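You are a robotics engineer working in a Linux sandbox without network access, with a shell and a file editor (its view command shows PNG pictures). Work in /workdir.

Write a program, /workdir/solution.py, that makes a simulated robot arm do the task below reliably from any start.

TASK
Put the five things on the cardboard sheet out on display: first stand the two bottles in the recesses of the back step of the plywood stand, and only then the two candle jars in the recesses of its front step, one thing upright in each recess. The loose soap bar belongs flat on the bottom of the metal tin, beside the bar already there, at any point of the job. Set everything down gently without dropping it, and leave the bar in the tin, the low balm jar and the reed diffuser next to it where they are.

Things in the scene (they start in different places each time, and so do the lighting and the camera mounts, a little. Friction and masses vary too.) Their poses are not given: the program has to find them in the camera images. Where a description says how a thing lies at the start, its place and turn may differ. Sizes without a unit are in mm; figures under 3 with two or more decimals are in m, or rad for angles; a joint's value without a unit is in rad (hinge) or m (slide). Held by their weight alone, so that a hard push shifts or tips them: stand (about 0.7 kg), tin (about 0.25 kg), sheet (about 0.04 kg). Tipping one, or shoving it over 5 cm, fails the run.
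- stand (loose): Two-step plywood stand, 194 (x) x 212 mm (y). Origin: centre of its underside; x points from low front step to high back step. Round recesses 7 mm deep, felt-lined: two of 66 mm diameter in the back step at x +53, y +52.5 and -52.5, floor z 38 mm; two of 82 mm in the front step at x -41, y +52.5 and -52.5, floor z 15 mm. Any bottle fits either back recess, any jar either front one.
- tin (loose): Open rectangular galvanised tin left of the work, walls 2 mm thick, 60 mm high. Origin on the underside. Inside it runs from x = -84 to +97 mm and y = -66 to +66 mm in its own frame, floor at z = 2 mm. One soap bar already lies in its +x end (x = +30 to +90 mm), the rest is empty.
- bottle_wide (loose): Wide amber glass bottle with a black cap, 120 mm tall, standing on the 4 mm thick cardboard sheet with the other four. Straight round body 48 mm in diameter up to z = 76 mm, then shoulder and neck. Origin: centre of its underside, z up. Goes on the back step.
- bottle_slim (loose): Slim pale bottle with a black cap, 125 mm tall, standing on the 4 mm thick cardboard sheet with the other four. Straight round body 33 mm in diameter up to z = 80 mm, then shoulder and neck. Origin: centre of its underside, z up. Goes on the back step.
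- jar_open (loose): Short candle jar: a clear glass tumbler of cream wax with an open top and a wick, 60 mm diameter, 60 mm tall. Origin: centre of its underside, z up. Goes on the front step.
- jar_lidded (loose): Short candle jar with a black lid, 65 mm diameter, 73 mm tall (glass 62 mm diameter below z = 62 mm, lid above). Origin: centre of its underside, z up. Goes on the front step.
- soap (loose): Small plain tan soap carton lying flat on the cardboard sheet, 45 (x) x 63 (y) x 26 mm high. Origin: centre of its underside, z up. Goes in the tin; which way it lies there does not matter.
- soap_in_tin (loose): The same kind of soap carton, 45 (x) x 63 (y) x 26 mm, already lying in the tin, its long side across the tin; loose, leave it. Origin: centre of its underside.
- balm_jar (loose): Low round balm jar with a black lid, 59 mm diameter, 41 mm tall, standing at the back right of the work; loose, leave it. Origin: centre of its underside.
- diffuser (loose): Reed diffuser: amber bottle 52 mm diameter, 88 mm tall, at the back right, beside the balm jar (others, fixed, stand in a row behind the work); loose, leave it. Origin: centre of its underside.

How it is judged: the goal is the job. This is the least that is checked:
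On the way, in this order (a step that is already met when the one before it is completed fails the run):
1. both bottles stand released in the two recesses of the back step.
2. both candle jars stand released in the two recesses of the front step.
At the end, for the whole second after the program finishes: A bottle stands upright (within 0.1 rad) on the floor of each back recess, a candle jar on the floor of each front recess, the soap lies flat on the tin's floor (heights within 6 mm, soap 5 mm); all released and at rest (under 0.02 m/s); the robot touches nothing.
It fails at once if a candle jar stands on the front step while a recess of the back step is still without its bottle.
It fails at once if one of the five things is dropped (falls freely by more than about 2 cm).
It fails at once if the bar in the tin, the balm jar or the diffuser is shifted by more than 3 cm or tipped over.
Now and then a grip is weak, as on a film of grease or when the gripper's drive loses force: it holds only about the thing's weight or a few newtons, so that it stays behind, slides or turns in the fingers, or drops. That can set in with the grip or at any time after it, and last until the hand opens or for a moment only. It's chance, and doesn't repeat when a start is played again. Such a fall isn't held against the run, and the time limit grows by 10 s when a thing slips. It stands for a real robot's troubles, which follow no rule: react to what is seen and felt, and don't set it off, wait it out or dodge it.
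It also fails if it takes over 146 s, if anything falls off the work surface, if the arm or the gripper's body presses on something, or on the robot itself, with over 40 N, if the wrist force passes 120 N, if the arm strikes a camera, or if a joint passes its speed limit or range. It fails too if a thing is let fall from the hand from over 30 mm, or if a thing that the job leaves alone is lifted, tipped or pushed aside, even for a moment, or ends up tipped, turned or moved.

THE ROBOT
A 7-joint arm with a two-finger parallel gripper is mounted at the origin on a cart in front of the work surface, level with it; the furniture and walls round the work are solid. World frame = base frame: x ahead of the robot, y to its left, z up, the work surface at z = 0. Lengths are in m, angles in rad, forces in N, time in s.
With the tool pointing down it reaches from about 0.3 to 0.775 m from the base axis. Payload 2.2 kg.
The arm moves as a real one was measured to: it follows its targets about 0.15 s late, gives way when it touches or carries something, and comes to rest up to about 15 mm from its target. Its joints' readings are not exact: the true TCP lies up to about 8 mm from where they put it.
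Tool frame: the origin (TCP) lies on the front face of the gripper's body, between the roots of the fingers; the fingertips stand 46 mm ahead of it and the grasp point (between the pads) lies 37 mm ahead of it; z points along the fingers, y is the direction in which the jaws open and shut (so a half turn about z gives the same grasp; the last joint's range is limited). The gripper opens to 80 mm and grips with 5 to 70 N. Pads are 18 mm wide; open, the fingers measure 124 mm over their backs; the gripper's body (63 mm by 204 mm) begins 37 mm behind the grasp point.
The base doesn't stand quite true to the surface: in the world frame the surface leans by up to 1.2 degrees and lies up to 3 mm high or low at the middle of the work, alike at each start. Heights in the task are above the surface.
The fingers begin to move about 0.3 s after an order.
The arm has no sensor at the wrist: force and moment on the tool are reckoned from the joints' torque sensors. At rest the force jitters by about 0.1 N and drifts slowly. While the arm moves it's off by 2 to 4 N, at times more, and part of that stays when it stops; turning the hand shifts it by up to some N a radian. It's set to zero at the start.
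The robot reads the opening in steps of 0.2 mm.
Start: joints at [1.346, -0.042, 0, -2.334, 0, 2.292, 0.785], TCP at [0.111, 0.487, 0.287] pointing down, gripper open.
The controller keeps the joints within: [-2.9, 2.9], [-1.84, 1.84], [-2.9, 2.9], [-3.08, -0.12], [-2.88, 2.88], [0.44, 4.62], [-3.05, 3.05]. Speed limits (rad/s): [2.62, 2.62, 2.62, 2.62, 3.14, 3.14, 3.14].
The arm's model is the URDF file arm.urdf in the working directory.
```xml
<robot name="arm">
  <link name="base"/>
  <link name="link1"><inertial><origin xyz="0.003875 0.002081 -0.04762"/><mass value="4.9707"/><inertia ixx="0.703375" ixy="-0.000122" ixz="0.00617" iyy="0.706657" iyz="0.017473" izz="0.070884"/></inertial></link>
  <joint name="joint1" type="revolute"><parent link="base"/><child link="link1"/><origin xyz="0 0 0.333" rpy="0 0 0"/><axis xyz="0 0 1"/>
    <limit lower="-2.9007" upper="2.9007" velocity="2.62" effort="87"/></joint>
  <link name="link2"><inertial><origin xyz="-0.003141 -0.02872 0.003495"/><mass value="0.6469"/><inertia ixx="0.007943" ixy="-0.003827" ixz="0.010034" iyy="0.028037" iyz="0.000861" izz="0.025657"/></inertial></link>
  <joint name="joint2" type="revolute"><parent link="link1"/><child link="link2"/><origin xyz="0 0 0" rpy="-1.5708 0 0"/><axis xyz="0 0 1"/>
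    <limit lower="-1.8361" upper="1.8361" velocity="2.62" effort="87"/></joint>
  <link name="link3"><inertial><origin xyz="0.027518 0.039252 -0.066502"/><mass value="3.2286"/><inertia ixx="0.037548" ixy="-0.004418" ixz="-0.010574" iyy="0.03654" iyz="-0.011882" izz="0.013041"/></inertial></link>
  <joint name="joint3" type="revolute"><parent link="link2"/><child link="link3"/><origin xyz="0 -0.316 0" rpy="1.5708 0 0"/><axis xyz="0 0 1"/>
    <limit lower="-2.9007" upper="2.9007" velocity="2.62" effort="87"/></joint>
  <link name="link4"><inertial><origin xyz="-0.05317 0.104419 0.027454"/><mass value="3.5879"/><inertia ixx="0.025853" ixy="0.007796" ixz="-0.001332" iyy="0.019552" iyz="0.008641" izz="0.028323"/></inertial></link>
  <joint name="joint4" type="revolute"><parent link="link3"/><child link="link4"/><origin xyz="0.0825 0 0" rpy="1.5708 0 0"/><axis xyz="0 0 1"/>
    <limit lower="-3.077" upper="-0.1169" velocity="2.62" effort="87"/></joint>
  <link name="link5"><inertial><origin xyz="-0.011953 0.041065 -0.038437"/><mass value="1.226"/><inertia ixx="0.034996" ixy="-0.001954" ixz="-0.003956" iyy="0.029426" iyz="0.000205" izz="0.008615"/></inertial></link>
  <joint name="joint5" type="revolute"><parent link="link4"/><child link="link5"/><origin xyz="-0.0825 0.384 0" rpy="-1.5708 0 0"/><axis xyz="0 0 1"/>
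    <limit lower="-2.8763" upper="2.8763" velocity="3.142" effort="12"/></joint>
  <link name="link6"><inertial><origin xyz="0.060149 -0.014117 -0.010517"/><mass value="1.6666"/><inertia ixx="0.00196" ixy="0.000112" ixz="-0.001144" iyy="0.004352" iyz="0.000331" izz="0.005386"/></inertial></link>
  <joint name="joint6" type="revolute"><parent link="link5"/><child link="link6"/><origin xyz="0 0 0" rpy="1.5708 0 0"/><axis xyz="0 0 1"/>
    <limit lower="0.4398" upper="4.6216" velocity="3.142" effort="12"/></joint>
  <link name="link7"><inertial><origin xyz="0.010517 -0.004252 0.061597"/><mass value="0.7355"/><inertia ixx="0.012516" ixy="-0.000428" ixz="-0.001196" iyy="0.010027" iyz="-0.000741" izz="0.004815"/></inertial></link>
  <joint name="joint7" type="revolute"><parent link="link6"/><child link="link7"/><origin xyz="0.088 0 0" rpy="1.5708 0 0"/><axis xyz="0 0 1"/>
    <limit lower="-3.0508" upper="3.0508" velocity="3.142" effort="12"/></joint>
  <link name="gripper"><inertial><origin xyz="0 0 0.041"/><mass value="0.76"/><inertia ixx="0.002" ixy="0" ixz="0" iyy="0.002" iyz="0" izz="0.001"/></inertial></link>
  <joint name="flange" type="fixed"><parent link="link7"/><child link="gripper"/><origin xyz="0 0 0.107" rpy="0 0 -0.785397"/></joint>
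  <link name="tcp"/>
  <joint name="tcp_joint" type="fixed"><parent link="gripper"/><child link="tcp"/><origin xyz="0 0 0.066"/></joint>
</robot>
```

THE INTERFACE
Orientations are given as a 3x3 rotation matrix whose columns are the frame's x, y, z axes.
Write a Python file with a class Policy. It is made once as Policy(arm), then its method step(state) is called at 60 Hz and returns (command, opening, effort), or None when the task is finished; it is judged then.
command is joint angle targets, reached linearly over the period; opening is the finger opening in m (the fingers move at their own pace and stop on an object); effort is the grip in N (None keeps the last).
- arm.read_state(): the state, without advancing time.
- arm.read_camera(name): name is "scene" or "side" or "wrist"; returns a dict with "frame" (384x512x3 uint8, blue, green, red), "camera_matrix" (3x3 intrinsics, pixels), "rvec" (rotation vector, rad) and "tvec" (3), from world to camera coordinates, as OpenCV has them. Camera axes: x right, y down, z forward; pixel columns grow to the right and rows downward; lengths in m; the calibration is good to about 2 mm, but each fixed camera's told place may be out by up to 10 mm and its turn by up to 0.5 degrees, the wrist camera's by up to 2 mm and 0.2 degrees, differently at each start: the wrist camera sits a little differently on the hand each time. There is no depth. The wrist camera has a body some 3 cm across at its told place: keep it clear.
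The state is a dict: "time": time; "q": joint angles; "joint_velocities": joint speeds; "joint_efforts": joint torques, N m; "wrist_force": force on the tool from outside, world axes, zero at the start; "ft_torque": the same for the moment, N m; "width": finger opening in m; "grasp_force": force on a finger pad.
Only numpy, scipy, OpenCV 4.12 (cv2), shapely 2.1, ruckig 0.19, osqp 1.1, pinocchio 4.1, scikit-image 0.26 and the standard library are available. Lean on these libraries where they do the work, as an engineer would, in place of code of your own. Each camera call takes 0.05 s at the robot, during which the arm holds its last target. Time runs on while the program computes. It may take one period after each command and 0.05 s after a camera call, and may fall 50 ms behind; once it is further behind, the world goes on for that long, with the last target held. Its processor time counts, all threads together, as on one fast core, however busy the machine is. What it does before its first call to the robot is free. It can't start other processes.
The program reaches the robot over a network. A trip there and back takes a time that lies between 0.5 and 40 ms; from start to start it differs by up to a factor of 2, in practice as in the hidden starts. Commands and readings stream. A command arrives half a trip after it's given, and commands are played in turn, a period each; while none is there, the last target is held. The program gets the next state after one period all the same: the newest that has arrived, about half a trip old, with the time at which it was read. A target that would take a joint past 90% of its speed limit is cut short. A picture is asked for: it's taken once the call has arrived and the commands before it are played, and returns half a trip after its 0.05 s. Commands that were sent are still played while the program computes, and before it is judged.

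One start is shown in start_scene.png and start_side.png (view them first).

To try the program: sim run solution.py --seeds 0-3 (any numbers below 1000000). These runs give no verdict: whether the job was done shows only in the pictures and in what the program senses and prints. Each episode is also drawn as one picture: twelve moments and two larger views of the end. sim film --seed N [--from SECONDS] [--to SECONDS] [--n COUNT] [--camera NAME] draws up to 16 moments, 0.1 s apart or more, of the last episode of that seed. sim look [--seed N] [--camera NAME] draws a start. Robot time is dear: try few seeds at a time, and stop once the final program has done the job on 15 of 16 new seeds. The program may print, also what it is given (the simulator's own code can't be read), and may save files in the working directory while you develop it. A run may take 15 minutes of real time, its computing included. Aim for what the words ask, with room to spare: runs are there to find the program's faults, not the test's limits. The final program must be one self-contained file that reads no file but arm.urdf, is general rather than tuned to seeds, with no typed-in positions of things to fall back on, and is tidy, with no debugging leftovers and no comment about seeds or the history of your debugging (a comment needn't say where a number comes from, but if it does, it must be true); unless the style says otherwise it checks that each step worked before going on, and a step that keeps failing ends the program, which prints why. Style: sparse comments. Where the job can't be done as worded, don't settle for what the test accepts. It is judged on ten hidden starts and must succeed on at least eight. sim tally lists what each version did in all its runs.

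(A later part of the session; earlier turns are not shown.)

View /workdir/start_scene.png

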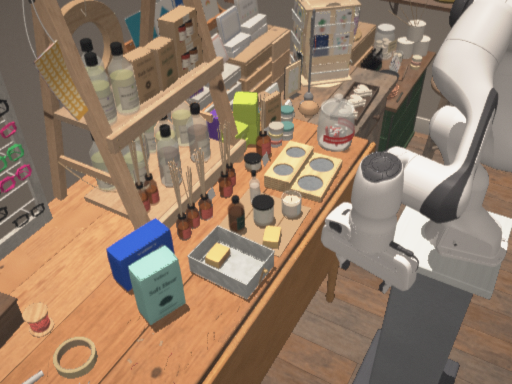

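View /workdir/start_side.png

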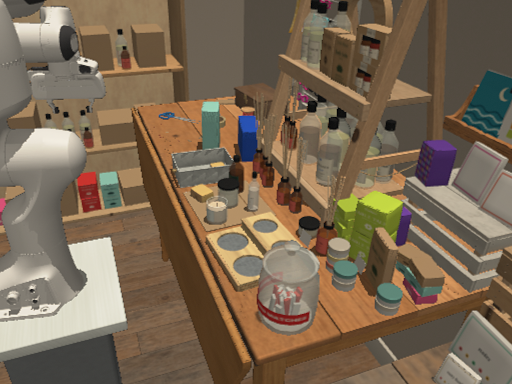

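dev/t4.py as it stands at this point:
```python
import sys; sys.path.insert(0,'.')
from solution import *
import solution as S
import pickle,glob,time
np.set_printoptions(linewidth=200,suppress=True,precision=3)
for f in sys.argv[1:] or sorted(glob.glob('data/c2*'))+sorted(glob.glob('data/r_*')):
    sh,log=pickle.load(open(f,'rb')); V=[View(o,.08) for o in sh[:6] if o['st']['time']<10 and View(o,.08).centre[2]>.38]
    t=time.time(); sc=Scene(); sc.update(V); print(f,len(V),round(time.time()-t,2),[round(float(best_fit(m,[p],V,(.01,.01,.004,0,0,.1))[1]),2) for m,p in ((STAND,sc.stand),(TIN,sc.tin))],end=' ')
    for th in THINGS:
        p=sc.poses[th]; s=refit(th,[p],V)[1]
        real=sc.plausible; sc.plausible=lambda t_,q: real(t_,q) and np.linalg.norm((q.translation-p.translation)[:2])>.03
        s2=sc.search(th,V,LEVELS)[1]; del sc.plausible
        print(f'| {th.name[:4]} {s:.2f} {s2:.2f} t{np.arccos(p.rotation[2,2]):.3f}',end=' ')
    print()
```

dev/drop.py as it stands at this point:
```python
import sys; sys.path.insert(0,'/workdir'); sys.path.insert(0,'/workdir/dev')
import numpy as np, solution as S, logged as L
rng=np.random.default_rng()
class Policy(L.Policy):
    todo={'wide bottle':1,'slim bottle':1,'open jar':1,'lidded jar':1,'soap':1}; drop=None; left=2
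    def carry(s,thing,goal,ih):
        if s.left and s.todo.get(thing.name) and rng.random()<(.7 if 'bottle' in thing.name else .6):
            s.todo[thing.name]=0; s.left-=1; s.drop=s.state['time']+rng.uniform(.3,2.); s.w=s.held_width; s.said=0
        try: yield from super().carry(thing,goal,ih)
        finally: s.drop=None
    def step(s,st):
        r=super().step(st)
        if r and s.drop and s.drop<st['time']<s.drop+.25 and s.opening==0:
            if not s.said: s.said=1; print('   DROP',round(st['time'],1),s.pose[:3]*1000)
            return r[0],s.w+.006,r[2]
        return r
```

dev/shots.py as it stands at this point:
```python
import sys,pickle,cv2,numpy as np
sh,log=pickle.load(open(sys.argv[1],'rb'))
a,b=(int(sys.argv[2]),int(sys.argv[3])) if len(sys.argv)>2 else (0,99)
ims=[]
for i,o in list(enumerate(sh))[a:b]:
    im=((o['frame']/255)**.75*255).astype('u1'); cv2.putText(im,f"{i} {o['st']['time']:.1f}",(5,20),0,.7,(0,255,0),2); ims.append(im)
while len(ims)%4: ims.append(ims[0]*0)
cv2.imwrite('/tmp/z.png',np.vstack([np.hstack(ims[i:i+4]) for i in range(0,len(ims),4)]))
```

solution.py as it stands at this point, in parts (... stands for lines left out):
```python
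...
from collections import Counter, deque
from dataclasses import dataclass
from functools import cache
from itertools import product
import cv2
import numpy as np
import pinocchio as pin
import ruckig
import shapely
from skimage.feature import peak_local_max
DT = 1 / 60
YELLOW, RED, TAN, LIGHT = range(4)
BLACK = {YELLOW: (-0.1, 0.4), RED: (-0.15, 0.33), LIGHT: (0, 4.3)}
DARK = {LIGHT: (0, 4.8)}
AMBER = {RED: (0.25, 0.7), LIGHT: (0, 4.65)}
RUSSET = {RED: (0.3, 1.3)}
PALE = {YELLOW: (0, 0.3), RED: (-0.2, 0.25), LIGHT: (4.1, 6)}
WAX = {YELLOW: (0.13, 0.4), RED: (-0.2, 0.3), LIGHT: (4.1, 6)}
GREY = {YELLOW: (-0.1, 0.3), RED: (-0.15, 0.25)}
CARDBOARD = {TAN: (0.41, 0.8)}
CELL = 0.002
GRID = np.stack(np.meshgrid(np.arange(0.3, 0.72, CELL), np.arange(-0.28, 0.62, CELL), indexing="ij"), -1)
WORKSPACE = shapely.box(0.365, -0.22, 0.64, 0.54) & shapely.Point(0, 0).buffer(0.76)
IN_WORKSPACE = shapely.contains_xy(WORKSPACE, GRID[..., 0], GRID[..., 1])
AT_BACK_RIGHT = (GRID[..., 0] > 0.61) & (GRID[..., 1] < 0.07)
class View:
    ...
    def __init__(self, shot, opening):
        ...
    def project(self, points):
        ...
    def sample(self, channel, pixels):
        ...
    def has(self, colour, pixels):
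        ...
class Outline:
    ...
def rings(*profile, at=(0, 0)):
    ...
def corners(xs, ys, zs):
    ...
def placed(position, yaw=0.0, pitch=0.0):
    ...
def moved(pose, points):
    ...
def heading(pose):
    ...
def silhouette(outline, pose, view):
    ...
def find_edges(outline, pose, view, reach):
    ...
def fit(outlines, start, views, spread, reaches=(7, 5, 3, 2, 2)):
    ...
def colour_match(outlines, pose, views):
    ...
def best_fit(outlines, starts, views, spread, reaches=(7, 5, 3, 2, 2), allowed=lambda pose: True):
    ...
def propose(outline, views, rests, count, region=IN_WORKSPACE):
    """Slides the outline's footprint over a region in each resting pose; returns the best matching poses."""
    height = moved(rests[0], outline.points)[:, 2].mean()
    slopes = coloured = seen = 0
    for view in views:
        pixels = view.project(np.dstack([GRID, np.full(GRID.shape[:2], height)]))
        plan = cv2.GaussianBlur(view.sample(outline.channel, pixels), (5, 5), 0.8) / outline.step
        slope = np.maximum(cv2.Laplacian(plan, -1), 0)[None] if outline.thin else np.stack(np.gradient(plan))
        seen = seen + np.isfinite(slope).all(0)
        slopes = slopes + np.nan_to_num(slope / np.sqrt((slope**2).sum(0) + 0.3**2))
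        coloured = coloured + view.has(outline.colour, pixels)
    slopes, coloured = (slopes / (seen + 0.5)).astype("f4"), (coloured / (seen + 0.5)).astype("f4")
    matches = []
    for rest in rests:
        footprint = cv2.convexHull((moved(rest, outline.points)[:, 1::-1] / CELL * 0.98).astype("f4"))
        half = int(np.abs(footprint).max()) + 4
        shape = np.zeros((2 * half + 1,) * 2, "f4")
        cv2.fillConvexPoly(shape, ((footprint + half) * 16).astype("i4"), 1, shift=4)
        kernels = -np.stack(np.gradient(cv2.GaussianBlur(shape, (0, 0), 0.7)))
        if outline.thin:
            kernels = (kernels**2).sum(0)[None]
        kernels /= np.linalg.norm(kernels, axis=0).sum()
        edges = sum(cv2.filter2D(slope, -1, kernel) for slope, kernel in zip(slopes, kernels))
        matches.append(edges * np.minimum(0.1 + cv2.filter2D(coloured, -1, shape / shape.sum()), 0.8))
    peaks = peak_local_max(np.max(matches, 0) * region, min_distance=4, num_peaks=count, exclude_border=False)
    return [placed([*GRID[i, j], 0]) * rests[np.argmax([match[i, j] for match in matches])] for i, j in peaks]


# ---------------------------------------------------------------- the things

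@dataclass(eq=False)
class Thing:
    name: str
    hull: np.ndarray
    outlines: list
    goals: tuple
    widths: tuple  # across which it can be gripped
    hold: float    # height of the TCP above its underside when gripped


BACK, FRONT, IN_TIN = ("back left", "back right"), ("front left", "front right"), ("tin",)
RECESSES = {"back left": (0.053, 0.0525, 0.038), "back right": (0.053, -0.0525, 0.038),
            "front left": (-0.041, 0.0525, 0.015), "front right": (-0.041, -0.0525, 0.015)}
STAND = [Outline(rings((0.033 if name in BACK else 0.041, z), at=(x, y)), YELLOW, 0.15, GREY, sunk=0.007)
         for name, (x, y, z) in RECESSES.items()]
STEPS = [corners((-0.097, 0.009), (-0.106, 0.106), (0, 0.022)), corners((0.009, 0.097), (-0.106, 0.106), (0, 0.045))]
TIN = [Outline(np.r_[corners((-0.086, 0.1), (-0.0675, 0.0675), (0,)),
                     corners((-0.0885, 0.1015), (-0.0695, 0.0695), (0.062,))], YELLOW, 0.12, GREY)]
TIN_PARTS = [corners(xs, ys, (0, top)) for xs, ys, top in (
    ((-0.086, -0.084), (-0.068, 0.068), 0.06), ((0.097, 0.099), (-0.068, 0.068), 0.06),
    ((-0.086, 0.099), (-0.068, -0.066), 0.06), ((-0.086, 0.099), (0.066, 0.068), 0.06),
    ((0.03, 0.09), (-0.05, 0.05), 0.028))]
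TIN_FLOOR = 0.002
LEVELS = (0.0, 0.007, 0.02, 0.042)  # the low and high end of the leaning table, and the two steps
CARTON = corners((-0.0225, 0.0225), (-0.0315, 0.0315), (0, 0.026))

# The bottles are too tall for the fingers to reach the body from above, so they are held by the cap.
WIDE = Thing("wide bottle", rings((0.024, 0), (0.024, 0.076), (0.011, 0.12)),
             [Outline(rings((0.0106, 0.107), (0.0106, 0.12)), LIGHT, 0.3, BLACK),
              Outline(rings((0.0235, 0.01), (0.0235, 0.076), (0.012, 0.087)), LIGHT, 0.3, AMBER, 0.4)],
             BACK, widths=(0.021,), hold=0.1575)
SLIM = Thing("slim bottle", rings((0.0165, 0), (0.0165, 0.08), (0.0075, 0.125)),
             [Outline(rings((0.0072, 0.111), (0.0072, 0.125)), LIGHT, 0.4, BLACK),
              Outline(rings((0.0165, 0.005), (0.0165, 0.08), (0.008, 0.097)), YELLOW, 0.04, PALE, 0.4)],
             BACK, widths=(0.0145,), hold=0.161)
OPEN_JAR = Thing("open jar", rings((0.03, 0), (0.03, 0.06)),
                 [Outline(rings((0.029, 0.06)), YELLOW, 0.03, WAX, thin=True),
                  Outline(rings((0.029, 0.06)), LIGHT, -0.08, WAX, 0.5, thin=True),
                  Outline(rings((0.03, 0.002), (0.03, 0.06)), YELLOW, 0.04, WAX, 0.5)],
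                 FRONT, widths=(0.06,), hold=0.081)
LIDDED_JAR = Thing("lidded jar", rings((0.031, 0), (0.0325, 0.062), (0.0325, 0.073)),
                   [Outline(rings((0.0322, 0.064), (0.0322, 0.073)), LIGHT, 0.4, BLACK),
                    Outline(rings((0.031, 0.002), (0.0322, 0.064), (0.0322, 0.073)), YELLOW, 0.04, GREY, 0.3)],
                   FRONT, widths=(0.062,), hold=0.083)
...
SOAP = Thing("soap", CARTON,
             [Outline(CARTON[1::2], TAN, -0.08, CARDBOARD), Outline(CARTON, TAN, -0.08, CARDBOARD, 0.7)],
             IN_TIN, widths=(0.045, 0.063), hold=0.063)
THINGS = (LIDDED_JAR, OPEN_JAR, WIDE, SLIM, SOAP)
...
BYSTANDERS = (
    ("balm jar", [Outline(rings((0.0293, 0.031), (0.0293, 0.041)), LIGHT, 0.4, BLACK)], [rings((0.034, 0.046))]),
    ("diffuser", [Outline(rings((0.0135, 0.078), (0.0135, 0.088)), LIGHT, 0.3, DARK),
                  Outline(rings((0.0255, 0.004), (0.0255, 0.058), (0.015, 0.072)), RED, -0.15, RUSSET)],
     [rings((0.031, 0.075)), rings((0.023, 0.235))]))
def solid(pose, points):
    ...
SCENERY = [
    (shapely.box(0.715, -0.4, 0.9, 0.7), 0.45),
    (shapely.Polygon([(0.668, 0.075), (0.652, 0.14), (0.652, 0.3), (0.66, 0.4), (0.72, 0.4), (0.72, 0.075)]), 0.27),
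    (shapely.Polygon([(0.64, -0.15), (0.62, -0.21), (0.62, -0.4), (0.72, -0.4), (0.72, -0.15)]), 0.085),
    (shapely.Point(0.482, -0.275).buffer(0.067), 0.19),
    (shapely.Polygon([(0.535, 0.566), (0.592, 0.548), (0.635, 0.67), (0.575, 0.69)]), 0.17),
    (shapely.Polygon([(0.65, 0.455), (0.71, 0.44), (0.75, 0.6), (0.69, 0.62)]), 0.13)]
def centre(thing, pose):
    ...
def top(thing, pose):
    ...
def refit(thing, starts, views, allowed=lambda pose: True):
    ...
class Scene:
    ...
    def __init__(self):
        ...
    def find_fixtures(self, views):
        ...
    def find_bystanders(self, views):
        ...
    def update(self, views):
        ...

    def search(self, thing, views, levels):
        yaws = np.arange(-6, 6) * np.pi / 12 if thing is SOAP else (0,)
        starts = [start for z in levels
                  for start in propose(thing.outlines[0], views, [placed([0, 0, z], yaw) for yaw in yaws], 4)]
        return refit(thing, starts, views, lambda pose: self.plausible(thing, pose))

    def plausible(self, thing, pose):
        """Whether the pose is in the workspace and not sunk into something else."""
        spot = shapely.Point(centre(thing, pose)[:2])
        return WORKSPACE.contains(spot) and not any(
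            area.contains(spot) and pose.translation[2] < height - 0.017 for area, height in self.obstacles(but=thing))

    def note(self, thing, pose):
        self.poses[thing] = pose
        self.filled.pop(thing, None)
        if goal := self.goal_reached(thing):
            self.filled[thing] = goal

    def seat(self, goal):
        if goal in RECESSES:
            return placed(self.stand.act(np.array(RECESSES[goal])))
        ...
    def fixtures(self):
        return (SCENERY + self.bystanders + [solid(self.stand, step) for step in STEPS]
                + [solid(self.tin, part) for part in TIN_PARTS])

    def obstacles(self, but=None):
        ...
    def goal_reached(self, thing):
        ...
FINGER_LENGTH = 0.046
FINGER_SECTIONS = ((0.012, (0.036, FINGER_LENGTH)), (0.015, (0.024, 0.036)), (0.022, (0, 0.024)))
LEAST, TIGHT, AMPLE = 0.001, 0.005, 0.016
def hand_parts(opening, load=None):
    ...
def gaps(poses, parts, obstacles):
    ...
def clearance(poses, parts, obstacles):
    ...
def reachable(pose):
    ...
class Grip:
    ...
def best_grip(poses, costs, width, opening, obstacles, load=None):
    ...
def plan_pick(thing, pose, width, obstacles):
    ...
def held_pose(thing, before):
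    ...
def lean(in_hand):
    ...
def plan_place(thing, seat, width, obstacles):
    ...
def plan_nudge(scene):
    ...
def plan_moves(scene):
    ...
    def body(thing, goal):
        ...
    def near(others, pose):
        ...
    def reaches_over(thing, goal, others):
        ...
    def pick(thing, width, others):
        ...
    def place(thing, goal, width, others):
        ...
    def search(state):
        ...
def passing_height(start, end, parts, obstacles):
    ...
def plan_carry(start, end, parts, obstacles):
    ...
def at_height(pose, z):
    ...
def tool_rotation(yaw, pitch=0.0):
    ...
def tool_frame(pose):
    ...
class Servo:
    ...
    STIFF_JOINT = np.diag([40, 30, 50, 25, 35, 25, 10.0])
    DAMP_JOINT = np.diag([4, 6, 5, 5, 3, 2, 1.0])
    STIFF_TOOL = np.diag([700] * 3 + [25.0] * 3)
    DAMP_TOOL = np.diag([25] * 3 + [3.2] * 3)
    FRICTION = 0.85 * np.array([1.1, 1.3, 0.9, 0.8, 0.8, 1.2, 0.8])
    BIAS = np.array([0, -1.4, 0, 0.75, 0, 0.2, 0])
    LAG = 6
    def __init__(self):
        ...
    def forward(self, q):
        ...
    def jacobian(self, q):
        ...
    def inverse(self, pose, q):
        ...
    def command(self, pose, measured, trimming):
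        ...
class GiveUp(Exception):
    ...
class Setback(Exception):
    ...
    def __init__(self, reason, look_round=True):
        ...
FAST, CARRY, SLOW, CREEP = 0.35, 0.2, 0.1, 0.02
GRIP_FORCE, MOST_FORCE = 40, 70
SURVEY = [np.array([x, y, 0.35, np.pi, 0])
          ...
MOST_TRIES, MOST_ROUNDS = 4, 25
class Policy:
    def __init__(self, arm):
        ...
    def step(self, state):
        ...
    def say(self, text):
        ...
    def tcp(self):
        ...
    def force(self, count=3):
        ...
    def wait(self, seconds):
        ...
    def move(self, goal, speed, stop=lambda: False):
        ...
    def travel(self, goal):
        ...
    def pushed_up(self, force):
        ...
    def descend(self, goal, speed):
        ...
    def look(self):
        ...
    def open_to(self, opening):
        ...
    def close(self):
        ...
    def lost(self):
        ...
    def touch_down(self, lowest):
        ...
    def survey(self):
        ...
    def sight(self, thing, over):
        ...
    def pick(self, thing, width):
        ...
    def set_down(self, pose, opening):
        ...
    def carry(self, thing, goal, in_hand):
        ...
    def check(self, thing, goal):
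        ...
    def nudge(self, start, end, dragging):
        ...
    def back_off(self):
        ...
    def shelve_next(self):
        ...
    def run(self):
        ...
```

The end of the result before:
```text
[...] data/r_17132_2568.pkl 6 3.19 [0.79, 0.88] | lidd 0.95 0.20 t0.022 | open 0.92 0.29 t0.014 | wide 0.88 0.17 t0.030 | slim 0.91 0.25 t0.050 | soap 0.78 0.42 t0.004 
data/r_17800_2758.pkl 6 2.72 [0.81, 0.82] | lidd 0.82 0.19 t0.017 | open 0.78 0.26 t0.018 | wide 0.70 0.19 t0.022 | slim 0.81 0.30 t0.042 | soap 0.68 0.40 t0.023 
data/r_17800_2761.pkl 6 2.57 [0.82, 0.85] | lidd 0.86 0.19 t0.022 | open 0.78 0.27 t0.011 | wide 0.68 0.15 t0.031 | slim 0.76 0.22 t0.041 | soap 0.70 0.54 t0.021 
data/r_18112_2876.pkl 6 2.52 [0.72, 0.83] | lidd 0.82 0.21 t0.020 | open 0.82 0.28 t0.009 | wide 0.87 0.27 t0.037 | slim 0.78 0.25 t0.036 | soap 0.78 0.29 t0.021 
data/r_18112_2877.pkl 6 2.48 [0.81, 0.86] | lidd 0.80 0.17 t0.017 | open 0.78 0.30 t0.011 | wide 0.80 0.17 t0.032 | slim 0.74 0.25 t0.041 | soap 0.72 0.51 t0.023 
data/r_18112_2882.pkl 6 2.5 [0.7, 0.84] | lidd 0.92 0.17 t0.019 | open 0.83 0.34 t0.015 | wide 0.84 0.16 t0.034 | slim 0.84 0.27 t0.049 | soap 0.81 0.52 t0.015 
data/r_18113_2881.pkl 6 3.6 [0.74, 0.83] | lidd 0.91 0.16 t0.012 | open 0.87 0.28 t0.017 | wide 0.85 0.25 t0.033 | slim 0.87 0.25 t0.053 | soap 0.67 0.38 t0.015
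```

```bash
cd /workdir && python3 - <<'E'
s=open('solution.py').read()
a=s.index("    def plausible("); b=s.index("    def note(")
s=s[:a]+'''    def plausible(self, thing, pose):
        """Whether the pose is in the workspace, clear of the other things and not sunk into the stand."""
        spot = shapely.Point(centre(thing, pose)[:2])
        taken = SCENERY + self.bystanders + [solid(self.tin, TIN_BAR)]
        taken += [solid(at, other.hull) for other, at in self.poses.items() if other is not thing]
        steps = [solid(self.stand, step) for step in STEPS]
        taken += [(area, height) for area, height in steps if pose.translation[2] < height - 0.017]
        return WORKSPACE.contains(spot) and not any(area.contains(spot) for area, _ in taken)

'''+s[b:]
a=s.index("TIN_PARTS = "); b=s.index("TIN_FLOOR =")
s=s[:a]+'''TIN_WALLS = [corners(xs, ys, (0, 0.06)) for xs, ys in (
    ((-0.086, -0.084), (-0.068, 0.068)), ((0.097, 0.099), (-0.068, 0.068)),
    ((-0.086, 0.099), (-0.068, -0.066)), ((-0.086, 0.099), (0.066, 0.068)))]
TIN_BAR = corners((0.03, 0.09), (-0.05, 0.05), (0, 0.028))
'''+s[b:]
s=s.replace("for part in TIN_PARTS])","for part in [*TIN_WALLS, TIN_BAR]])")
open('solution.py','w').write(s)
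E
grep -n TIN_PARTS solution.py; python3 dev/t4.py $(ls data/r_* | tail -20) 2>&1 | tail -22 | cut -c1-170
cat > dev/drag.py <<'E'
import sys; sys.path.insert(0,'/workdir'); sys.path.insert(0,'/workdir/dev')
import numpy as np, solution as S, logged as L
class Policy(L.Policy):
    did=False
    def shelve_next(s):
        if s.did:
            yield from super().shelve_next(); return
        sc=s.scene; obs=sc.obstacles(but=S.SOAP)
        def stroke():
            pose=sc.poses[S.SOAP]; mid=np.r_[S.centre(S.SOAP,pose)[:2],S.top(S.SOAP,pose)+S.FINGER_LENGTH]; best=None
            for a in np.arange(8)*np.pi/4:
                way=S.tool_rotation(a)[:,0]; fp=S.solid(S.placed(way*.02)*pose,S.CARTON)[0]
                gap=min(fp.distance(ar) for ar,_ in obs)
                for yaw in np.pi+np.arange(-8,4)*np.pi/12:
                    st=[np.r_[mid+way*(.008+r),yaw,0] for r in (0,.01,.02)]
                    room=S.clearance(st,S.hand_parts(0),obs).min()
                    m=min(room,.012)+min(gap,.01)-.1*abs((fp.centroid.x-.5))
                    if S.reachable(st[0]) and room>.006 and gap>.002 and (best is None or m>best[0]): best=m,st[0],st[-1]
            return best
        if S.SOAP in sc.filled or not stroke():
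            s.did=S.SOAP in sc.filled
            yield from super().shelve_next(); return
        yield from s.sight(S.SOAP,stroke()[1])
        s.did=True; b=stroke(); p0=sc.poses[S.SOAP].translation*1000
        s.say(f'FORCED DRAG {p0} by {(b[2]-b[1])[:2]*1000}')
        yield from s.nudge(b[1],b[2],True)
        yield from s.sight(S.SOAP,b[2])
        s.say(f'   moved {sc.poses[S.SOAP].translation*1000-p0}')
E
sim run dev/drag.py --seeds 40-41 2>&1 | tail -120
```

```text
data/r_15685_2097.pkl 6 2.57 [0.78, 0.85] | lidd 0.81 0.20 t0.017 | open 0.72 0.26 t0.010 | wide 0.69 0.29 t0.026 | slim 0.74 0.25 t0.045 | soap 0.66 0.14 t0.020 
data/r_16251_2289.pkl 6 2.53 [0.82, 0.86] | lidd 0.82 0.28 t0.011 | open 0.86 0.26 t0.023 | wide 0.83 0.17 t0.037 | slim 0.75 0.25 t0.031 | soap 0.73 0.11 t0.008 
data/r_16251_2293.pkl 6 2.68 [0.79, 0.79] | lidd 0.71 0.17 t0.004 | open 0.74 0.28 t0.011 | wide 0.70 0.17 t0.040 | slim 0.76 0.25 t0.033 | soap 0.64 0.09 t0.020 
data/r_16252_2287.pkl 6 2.56 [0.79, 0.87] | lidd 0.85 0.16 t0.016 | open 0.89 0.26 t0.016 | wide 0.86 0.12 t0.014 | slim 0.80 0.16 t0.039 | soap 0.78 0.31 t0.018 
data/r_16252_2291.pkl 6 2.49 [0.75, 0.88] | lidd 0.94 0.14 t0.018 | open 0.88 0.25 t0.021 | wide 0.87 0.13 t0.018 | slim 0.87 0.19 t0.041 | soap 0.70 0.13 t0.009 
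data/r_16372_2323.pkl 6 2.51 [0.78, 0.85] | lidd 0.81 0.20 t0.017 | open 0.72 0.26 t0.010 | wide 0.69 0.29 t0.026 | slim 0.74 0.25 t0.045 | soap 0.66 0.14 t0.020 
data/r_16924_2496.pkl 6 3.41 [0.8, 0.89] | lidd 0.88 0.21 t0.018 | open 0.94 0.30 t0.015 | wide 0.90 0.15 t0.037 | slim 0.81 0.32 t0.035 | soap 0.81 0.25 t0.020 
data/r_16924_2497.pkl 6 2.53 [0.82, 0.87] | lidd 0.79 0.17 t0.017 | open 0.72 0.41 t0.013 | wide 0.76 0.12 t0.035 | slim 0.70 0.16 t0.037 | soap 0.64 0.31 t0.006 
data/r_16925_2494.pkl 6 2.95 [0.79, 0.87] | lidd 0.93 0.21 t0.021 | open 0.88 0.26 t0.008 | wide 0.85 0.14 t0.035 | slim 0.89 0.18 t0.041 | soap 0.77 0.11 t0.011 
data/r_16925_2495.pkl 6 2.75 [0.81, 0.82] | lidd 0.82 0.19 t0.017 | open 0.78 0.26 t0.018 | wide 0.70 0.19 t0.022 | slim 0.81 0.30 t0.042 | soap 0.68 0.16 t0.023 
data/r_17029_2541.pkl 6 2.7 [0.79, 0.77] | lidd 0.90 0.20 t0.006 | open 0.86 0.17 t0.025 | wide 0.91 0.26 t0.033 | slim 0.79 0.26 t0.032 | soap 0.79 0.26 t0.023 
data/r_17030_2544.pkl 6 2.47 [0.82, 0.85] | lidd 0.86 0.19 t0.022 | open 0.78 0.27 t0.011 | wide 0.68 0.15 t0.031 | slim 0.76 0.22 t0.041 | soap 0.70 0.14 t0.021 
data/r_17043_2558.pkl 6 2.57 [0.81, 0.79] | lidd 0.73 0.26 t0.017 | open 0.79 0.23 t0.022 | wide 0.63 0.17 t0.034 | slim 0.77 0.28 t0.036 | soap 0.62 0.12 t0.016 
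data/r_17132_2568.pkl 6 2.79 [0.79, 0.88] | lidd 0.95 0.20 t0.022 | open 0.92 0.29 t0.014 | wide 0.88 0.17 t0.030 | slim 0.91 0.25 t0.050 | soap 0.78 0.10 t0.004 
data/r_17800_2758.pkl 6 3.08 [0.81, 0.82] | lidd 0.82 0.19 t0.017 | open 0.78 0.26 t0.018 | wide 0.70 0.19 t0.022 | slim 0.81 0.30 t0.042 | soap 0.68 0.16 t0.023 
data/r_17800_2761.pkl 6 3.63 [0.82, 0.85] | lidd 0.86 0.19 t0.022 | open 0.78 0.27 t0.011 | wide 0.68 0.15 t0.031 | slim 0.76 0.22 t0.041 | soap 0.70 0.14 t0.021 
data/r_18112_2876.pkl 6 4.58 [0.72, 0.83] | lidd 0.82 0.21 t0.020 | open 0.82 0.28 t0.009 | wide 0.87 0.27 t0.037 | slim 0.78 0.25 t0.036 | soap 0.78 0.19 t0.021 
data/r_18112_2877.pkl 6 3.13 [0.81, 0.86] | lidd 0.80 0.17 t0.017 | open 0.78 0.30 t0.011 | wide 0.80 0.17 t0.032 | slim 0.74 0.25 t0.041 | soap 0.72 0.31 t0.023 
data/r_18112_2882.pkl 6 3.14 [0.7, 0.84] | lidd 0.92 0.17 t0.019 | open 0.83 0.34 t0.015 | wide 0.84 0.16 t0.034 | slim 0.84 0.27 t0.049 | soap 0.81 0.23 t0.015 
data/r_18113_2881.pkl 6 3.14 [0.74, 0.83] | lidd 0.91 0.16 t0.012 | open 0.87 0.28 t0.017 | wide 0.85 0.25 t0.033 | slim 0.87 0.25 t0.053 | soap 0.67 0.17 t0.015 
seed 40: ran (83.33 s, 4.82 s of it while the program computed)
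  peaks (forces smoothed over 0.04 s; joint_speed as a share of its limit): {'wrist_N': 5.69, 'joint_speed': 0.6}
  printed:
    data/r_19635_3304.pkl
         stand [510.8 184.1  -2.1] tin [523.1 440.4  -5.5] 0.03 {'lidd': [560.0, -139.0, 7.0], 'open': [567.0, -13.0, 6.0], 'wide': [445.0, -3.0, -0.0], 'slim': [445.0, -130.0, 6.0], 'soap': [504.0, -73.0, 4.0]} []
         plan wide bottle back left yaw 3.14 rooms 66 24
         fit [445.   -3.2   1. ] [-0.1  0.2  1. ] 0.87 tilt 0.036
      15.7 s     closed 20.0 F 37.7 err [ 0.   0.9 -0.3] force [-0.3 -1.3  0.5]
      20.0 s     touched -2.0 err [ 0.5 -1.3  1. ] w 20.0
         fit [569.4 226.1  33.9] [ 0.3 -4.   0. ] 0.89 tilt 0.024
      21.6 s  wide bottle: back left
         fit [501.8 -72.    4.1] [-2.6  1.4 -0.2] 0.76 tilt 0.018
      24.8 s  FORCED DRAG [501.8 -72.    4.1] by [ 0. 20.]
      28.2 s     touched 4.3 err [0.5 0.4 1.1] w 0.5
         fit [502.6 -59.5   4.7] [ 0.7 -5.5  0.6] 0.61 tilt 0.018
      30.7 s     moved [ 0.7 12.5  0.6]
         plan slim bottle back right yaw 2.36 rooms 32 24
         fit [ 445.  -131.     5.6] [ 0.1 -0.8 -0.2] 0.93 tilt 0.053
      35.6 s     closed 13.4 F 39.9 err [-0.7 -0.1 -0.6] force [-0.2 -0.7  1.4]
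      39.9 s     touched 1.8 err [-0.2  0.5  1. ] w 13.4
         fit [560.2 127.5  35.6] [ 1.7  0.2 -2.2] 0.8 tilt 0.015
      41.5 s  slim bottle: back right
         plan open jar front left yaw 3.14 rooms 19 18
         fit [565.3 -10.7   7.1] [-1.4  1.9  0.8] 0.8 tilt 0.028
      46.2 s     closed 58.2 F 39.9 err [-0.2 -1.6 -0.3] force [-0.6 -2.2  0.7]
      51.4 s     touched 1.3 err [ 0.1 -0.2  1. ] w 58.2
         fit [474.1 238.6  14.7] [-1.8 -2.1 -0. ] 0.82 tilt 0.007
      53.1 s  open jar: front left
         plan lidded jar front right yaw 1.31 rooms 15 19
         fit [ 558.5 -136.     7. ] [-1.2  2.8 -0.1] 0.94 tilt 0.019
      59.7 s     closed 60.8 F 39.9 err [-0.3  0.2 -0.5] force [-1.  -1.   0.4]
      65.8 s     touched 1.4 err [-0.2  0.1  1.1] w 60.8
         fit [465.2 135.4  13.1] [-0.3 -0.6 -1.7] 0.89 tilt 0.003
      67.5 s  lidded jar: front right
         plan soap tin yaw 1.64 rooms 47 15
         fit [502.8 -61.3   4.9] [ 0.2 -1.8  0.2] 0.62 tilt 0.019
      73.3 s     closed 44.8 F 40.0 err [-0.1  0.1 -0.4] force [-0.  -0.3  0.6]
      80.4 s     touched 1.8 err [-0.8  0.3  1.1] w 44.8
         fit [492.4 438.4  -2.9] [ 0.1 -1.3 -1.3] 0.63 tilt 0.004
      81.9 s  soap: tin
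      81.9 s  everything is in its place
seed 41: ran (95.74 s, 5.51 s of it while the program computed)
  peaks (forces smoothed over 0.04 s; joint_speed as a share of its limit): {'wrist_N': 5.86, 'joint_speed': 0.6}
  printed:
    data/r_19635_3305.pkl
         stand [501.7 -59.6   5.4] tin [511.  426.7  -1.9] -0.06 {'lidd': [447.0, 299.0, 1.0], 'open': [445.0, 166.0, 3.0], 'wide': [578.0, 287.0, 4.0], 'slim': [511.0, 232.0, 2.0], 'soap': [575.0, 162.0, 2.0]} []
         plan wide bottle back right yaw 3.14 rooms 23 24
         fit [575.5 287.2   3.8] [-2.4  0.4 -0.1] 0.88 tilt 0.037
      15.8 s     closed 19.7 F 39.9 err [-0.   0.4 -0.8] force [ 1.1 -2.2  1.4]
         15.97 F 22.9 w 20.0
         16.42 F 70.0 w 18.9
      17.8 s     touched 3.0 err [-1.2  0.3  1. ] w 18.7
      18.4 s  the grip on the wide bottle gave way
         fit [574.4 155.5   3.6] [-0.5 -6.4  1.4] 0.82 tilt 0.029
      21.2 s  FORCED DRAG [574.4 155.5   3.6] by [  0. -20.]
      24.6 s     touched 3.0 err [ 0.4 -1.2  1.1] w 0.5
         fit [576.6 135.1   4.7] [ 2.2 -2.5  1.1] 0.83 tilt 0.029
      27.1 s     moved [  2.2 -20.5   1.1]
         plan wide bottle back right yaw 3.14 rooms 25 24
         fit [572.3 287.5   4.1] [-1.3 -3.2 -0.4] 0.88 tilt 0.032
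      32.2 s     closed 19.6 F 40.0 err [-0.6 -0.1 -0.9] force [ 0.2 -3.2  0. ]
      37.7 s     touched -0.5 err [-0.   2.1  1.2] w 19.6
         fit [ 559.6 -110.3   42.9] [ 1.  -2.9 -1.4] 0.9 tilt 0.036
      39.4 s  wide bottle: back right
         plan slim bottle back left yaw 3.14 rooms 90 24
         fit [509.  231.8   2.5] [-1.9  0.2  0.5] 0.93 tilt 0.044
      44.4 s     closed 13.4 F 39.9 err [ 0.   0.2 -0.8] force [ 0.6 -3.4  2.7]
      48.9 s     touched -3.6 err [-0.1  1.9  1. ] w 13.4
         fit [551.2  -2.5  39.7] [-0.8 -0.1 -0.1] 0.79 tilt 0.015
      50.5 s  slim bottle: back left
         plan lidded jar front right yaw 4.19 rooms 32 15
         fit [446.1 298.5   2.5] [-0.9 -0.9  1.5] 0.95 tilt 0.017
      55.9 s     closed 60.0 F 40.0 err [-0.3 -0.2 -0.7] force [ 0.4 -2.   0.1]
         56.00 F 24.6 w 60.1
         56.47 F 70.0 w 59.8
      57.8 s     touched 2.5 err [-0.9 -0.4  1. ] w 59.8
      58.4 s  the grip on the lidded jar gave way
         plan lidded jar front right yaw 4.19 rooms 34 15
         fit [444.  296.7   3. ] [-1.5 -2.1 -0.2] 0.94 tilt 0.01
      62.7 s     closed 60.0 F 40.0 err [-0.4 -0.5 -0.9] force [ 0.4 -1.7 -0.3]
      68.9 s     touched -0.7 err [-0.7 -2.1  1.1] w 60.0
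         fit [ 462.  -115.4   19.9] [-2.6  1.4 -1. ] 0.9 tilt 0.003
      70.7 s  lidded jar: front right
         plan soap tin yaw 2.9 rooms 20 8
         fit [577.2 134.3   5.3] [ 0.6 -0.7  0.6] 0.43 tilt 0.036
         fit [574.1 123.9   5.7] search 0.84 tilt 0.016
         plan soap tin yaw 2.9 rooms 10 8
         fit [574.  123.7   6. ] [-0.  -0.2  0.3] 0.82 tilt 0.022
      77.4 s     closed 62.6 F 40.0 err [-0.  -0.6 -0.7] force [-1.2 -1.9  0.3]
      82.5 s     touched 0.1 err [ 0.1 -0.2  1.1] w 62.6
         fit [481.3 428.3  -0.6] [ 0.2 -0.1 -0.8] 0.87 tilt 0.016
      84.0 s  soap: tin
         plan open jar front left yaw 3.14 rooms 68 15
         fit [444.4 166.7   4.5] [-0.7  0.3  2. ] 0.74 tilt 0.011
      88.5 s     closed 58.5 F 40.0 err [ 0.  -0.2 -1. ] force [ 0.7 -2.4  1.5]
      92.5 s     touched -2.5 err [0.4 0.9 1.1] w 58.5
         fit [456.5  -7.   20.4] [-3.   1.5  2. ] 0.75 tilt 0.015
      94.2 s  open jar: front left
      94.2 s  everything is in its place
seed 40 drawn, picture: /workdir/pics/film_40_40.png
seed 41 drawn, picture: /workdir/pics/film_40_41.png
2 run
```

```bash
cd /workdir && md5sum solution.py && sim run solution.py --seeds 100-103 2>&1 | tail -80
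```

```text
3c487acc2eae0350ebbfaabdbc56215b  solution.py
seed 100: ran (77.88 s, 3.9 s of it while the program computed)
  peaks (forces smoothed over 0.04 s; joint_speed as a share of its limit): {'wrist_N': 6.63, 'joint_speed': 0.6}
  printed:
      21.6 s  wide bottle: back right
      32.9 s  slim bottle: back left
      45.6 s  lidded jar: front right
      58.7 s  soap: tin
      65.9 s  the grip on the open jar gave way
      76.5 s  open jar: front left
      76.5 s  everything is in its place
seed 101: ran (74.11 s, 3.96 s of it while the program computed)
  peaks (forces smoothed over 0.04 s; joint_speed as a share of its limit): {'wrist_N': 6.22, 'joint_speed': 0.6}
  printed:
      22.5 s  slim bottle: back left
      32.8 s  wide bottle: back right
      44.7 s  open jar: front left
      59.8 s  soap: tin
      72.7 s  lidded jar: front right
      72.7 s  everything is in its place
seed 102: ran (92.97 s, 8.18 s of it while the program computed)
  peaks (forces smoothed over 0.04 s; joint_speed as a share of its limit): {'wrist_N': 6.04, 'joint_speed': 0.6}
  printed:
      22.3 s  wide bottle: back right
      33.6 s  slim bottle: back left
      46.4 s  open jar: front right
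      52.6 s  pushing the soap into the open
      64.6 s  dragging the soap into the open
      81.3 s  soap: tin
      91.6 s  lidded jar: front left
      91.6 s  everything is in its place
seed 103: ran (75.85 s, 4.62 s of it while the program computed)
  peaks (forces smoothed over 0.04 s; joint_speed as a share of its limit): {'wrist_N': 4.8, 'joint_speed': 0.6}
  printed:
      22.4 s  slim bottle: back left
      32.7 s  wide bottle: back right
      48.0 s  soap: tin
      63.2 s  open jar: front left
      74.5 s  lidded jar: front right
      74.5 s  everything is in its place
seed 100 drawn, picture: /workdir/pics/film_44_100.png
seed 101 drawn, picture: /workdir/pics/film_44_101.png
seed 102 drawn, picture: /workdir/pics/film_44_102.png
seed 103 drawn, picture: /workdir/pics/film_44_103.png
4 run
```

View /workdir/pics/film_44_102.png

```bash
cd /workdir && cat > dev/ends.py <<'E'
import sys,glob,cv2,numpy as np
rows=[]
for s in sys.argv[1:]:
    f=max(glob.glob(f'/workdir/pics/film_*_{s}.png'),key=lambda p:int(p.split('_')[-2])); im=cv2.imread(f)
    w=im[675:,:600]; side=cv2.resize(im[675+130:675+370,600+170:600+490],(600,450),interpolation=cv2.INTER_CUBIC)
    t=np.hstack([cv2.resize(w,(400,300)),cv2.resize(side,(400,300))]) if 0 else np.hstack([w[:,:],side])
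    t=cv2.resize(t,None,fx=.8,fy=.8,interpolation=cv2.INTER_AREA); cv2.putText(t,s,(490,25),0,.9,(0,255,0),2); rows.append(t)
cv2.imwrite('/tmp/z.png',np.vstack([np.hstack(rows[i:i+2]) for i in range(0,len(rows),2)]))
E
python3 dev/ends.py 100 101 102 103
```

View /tmp/z.png

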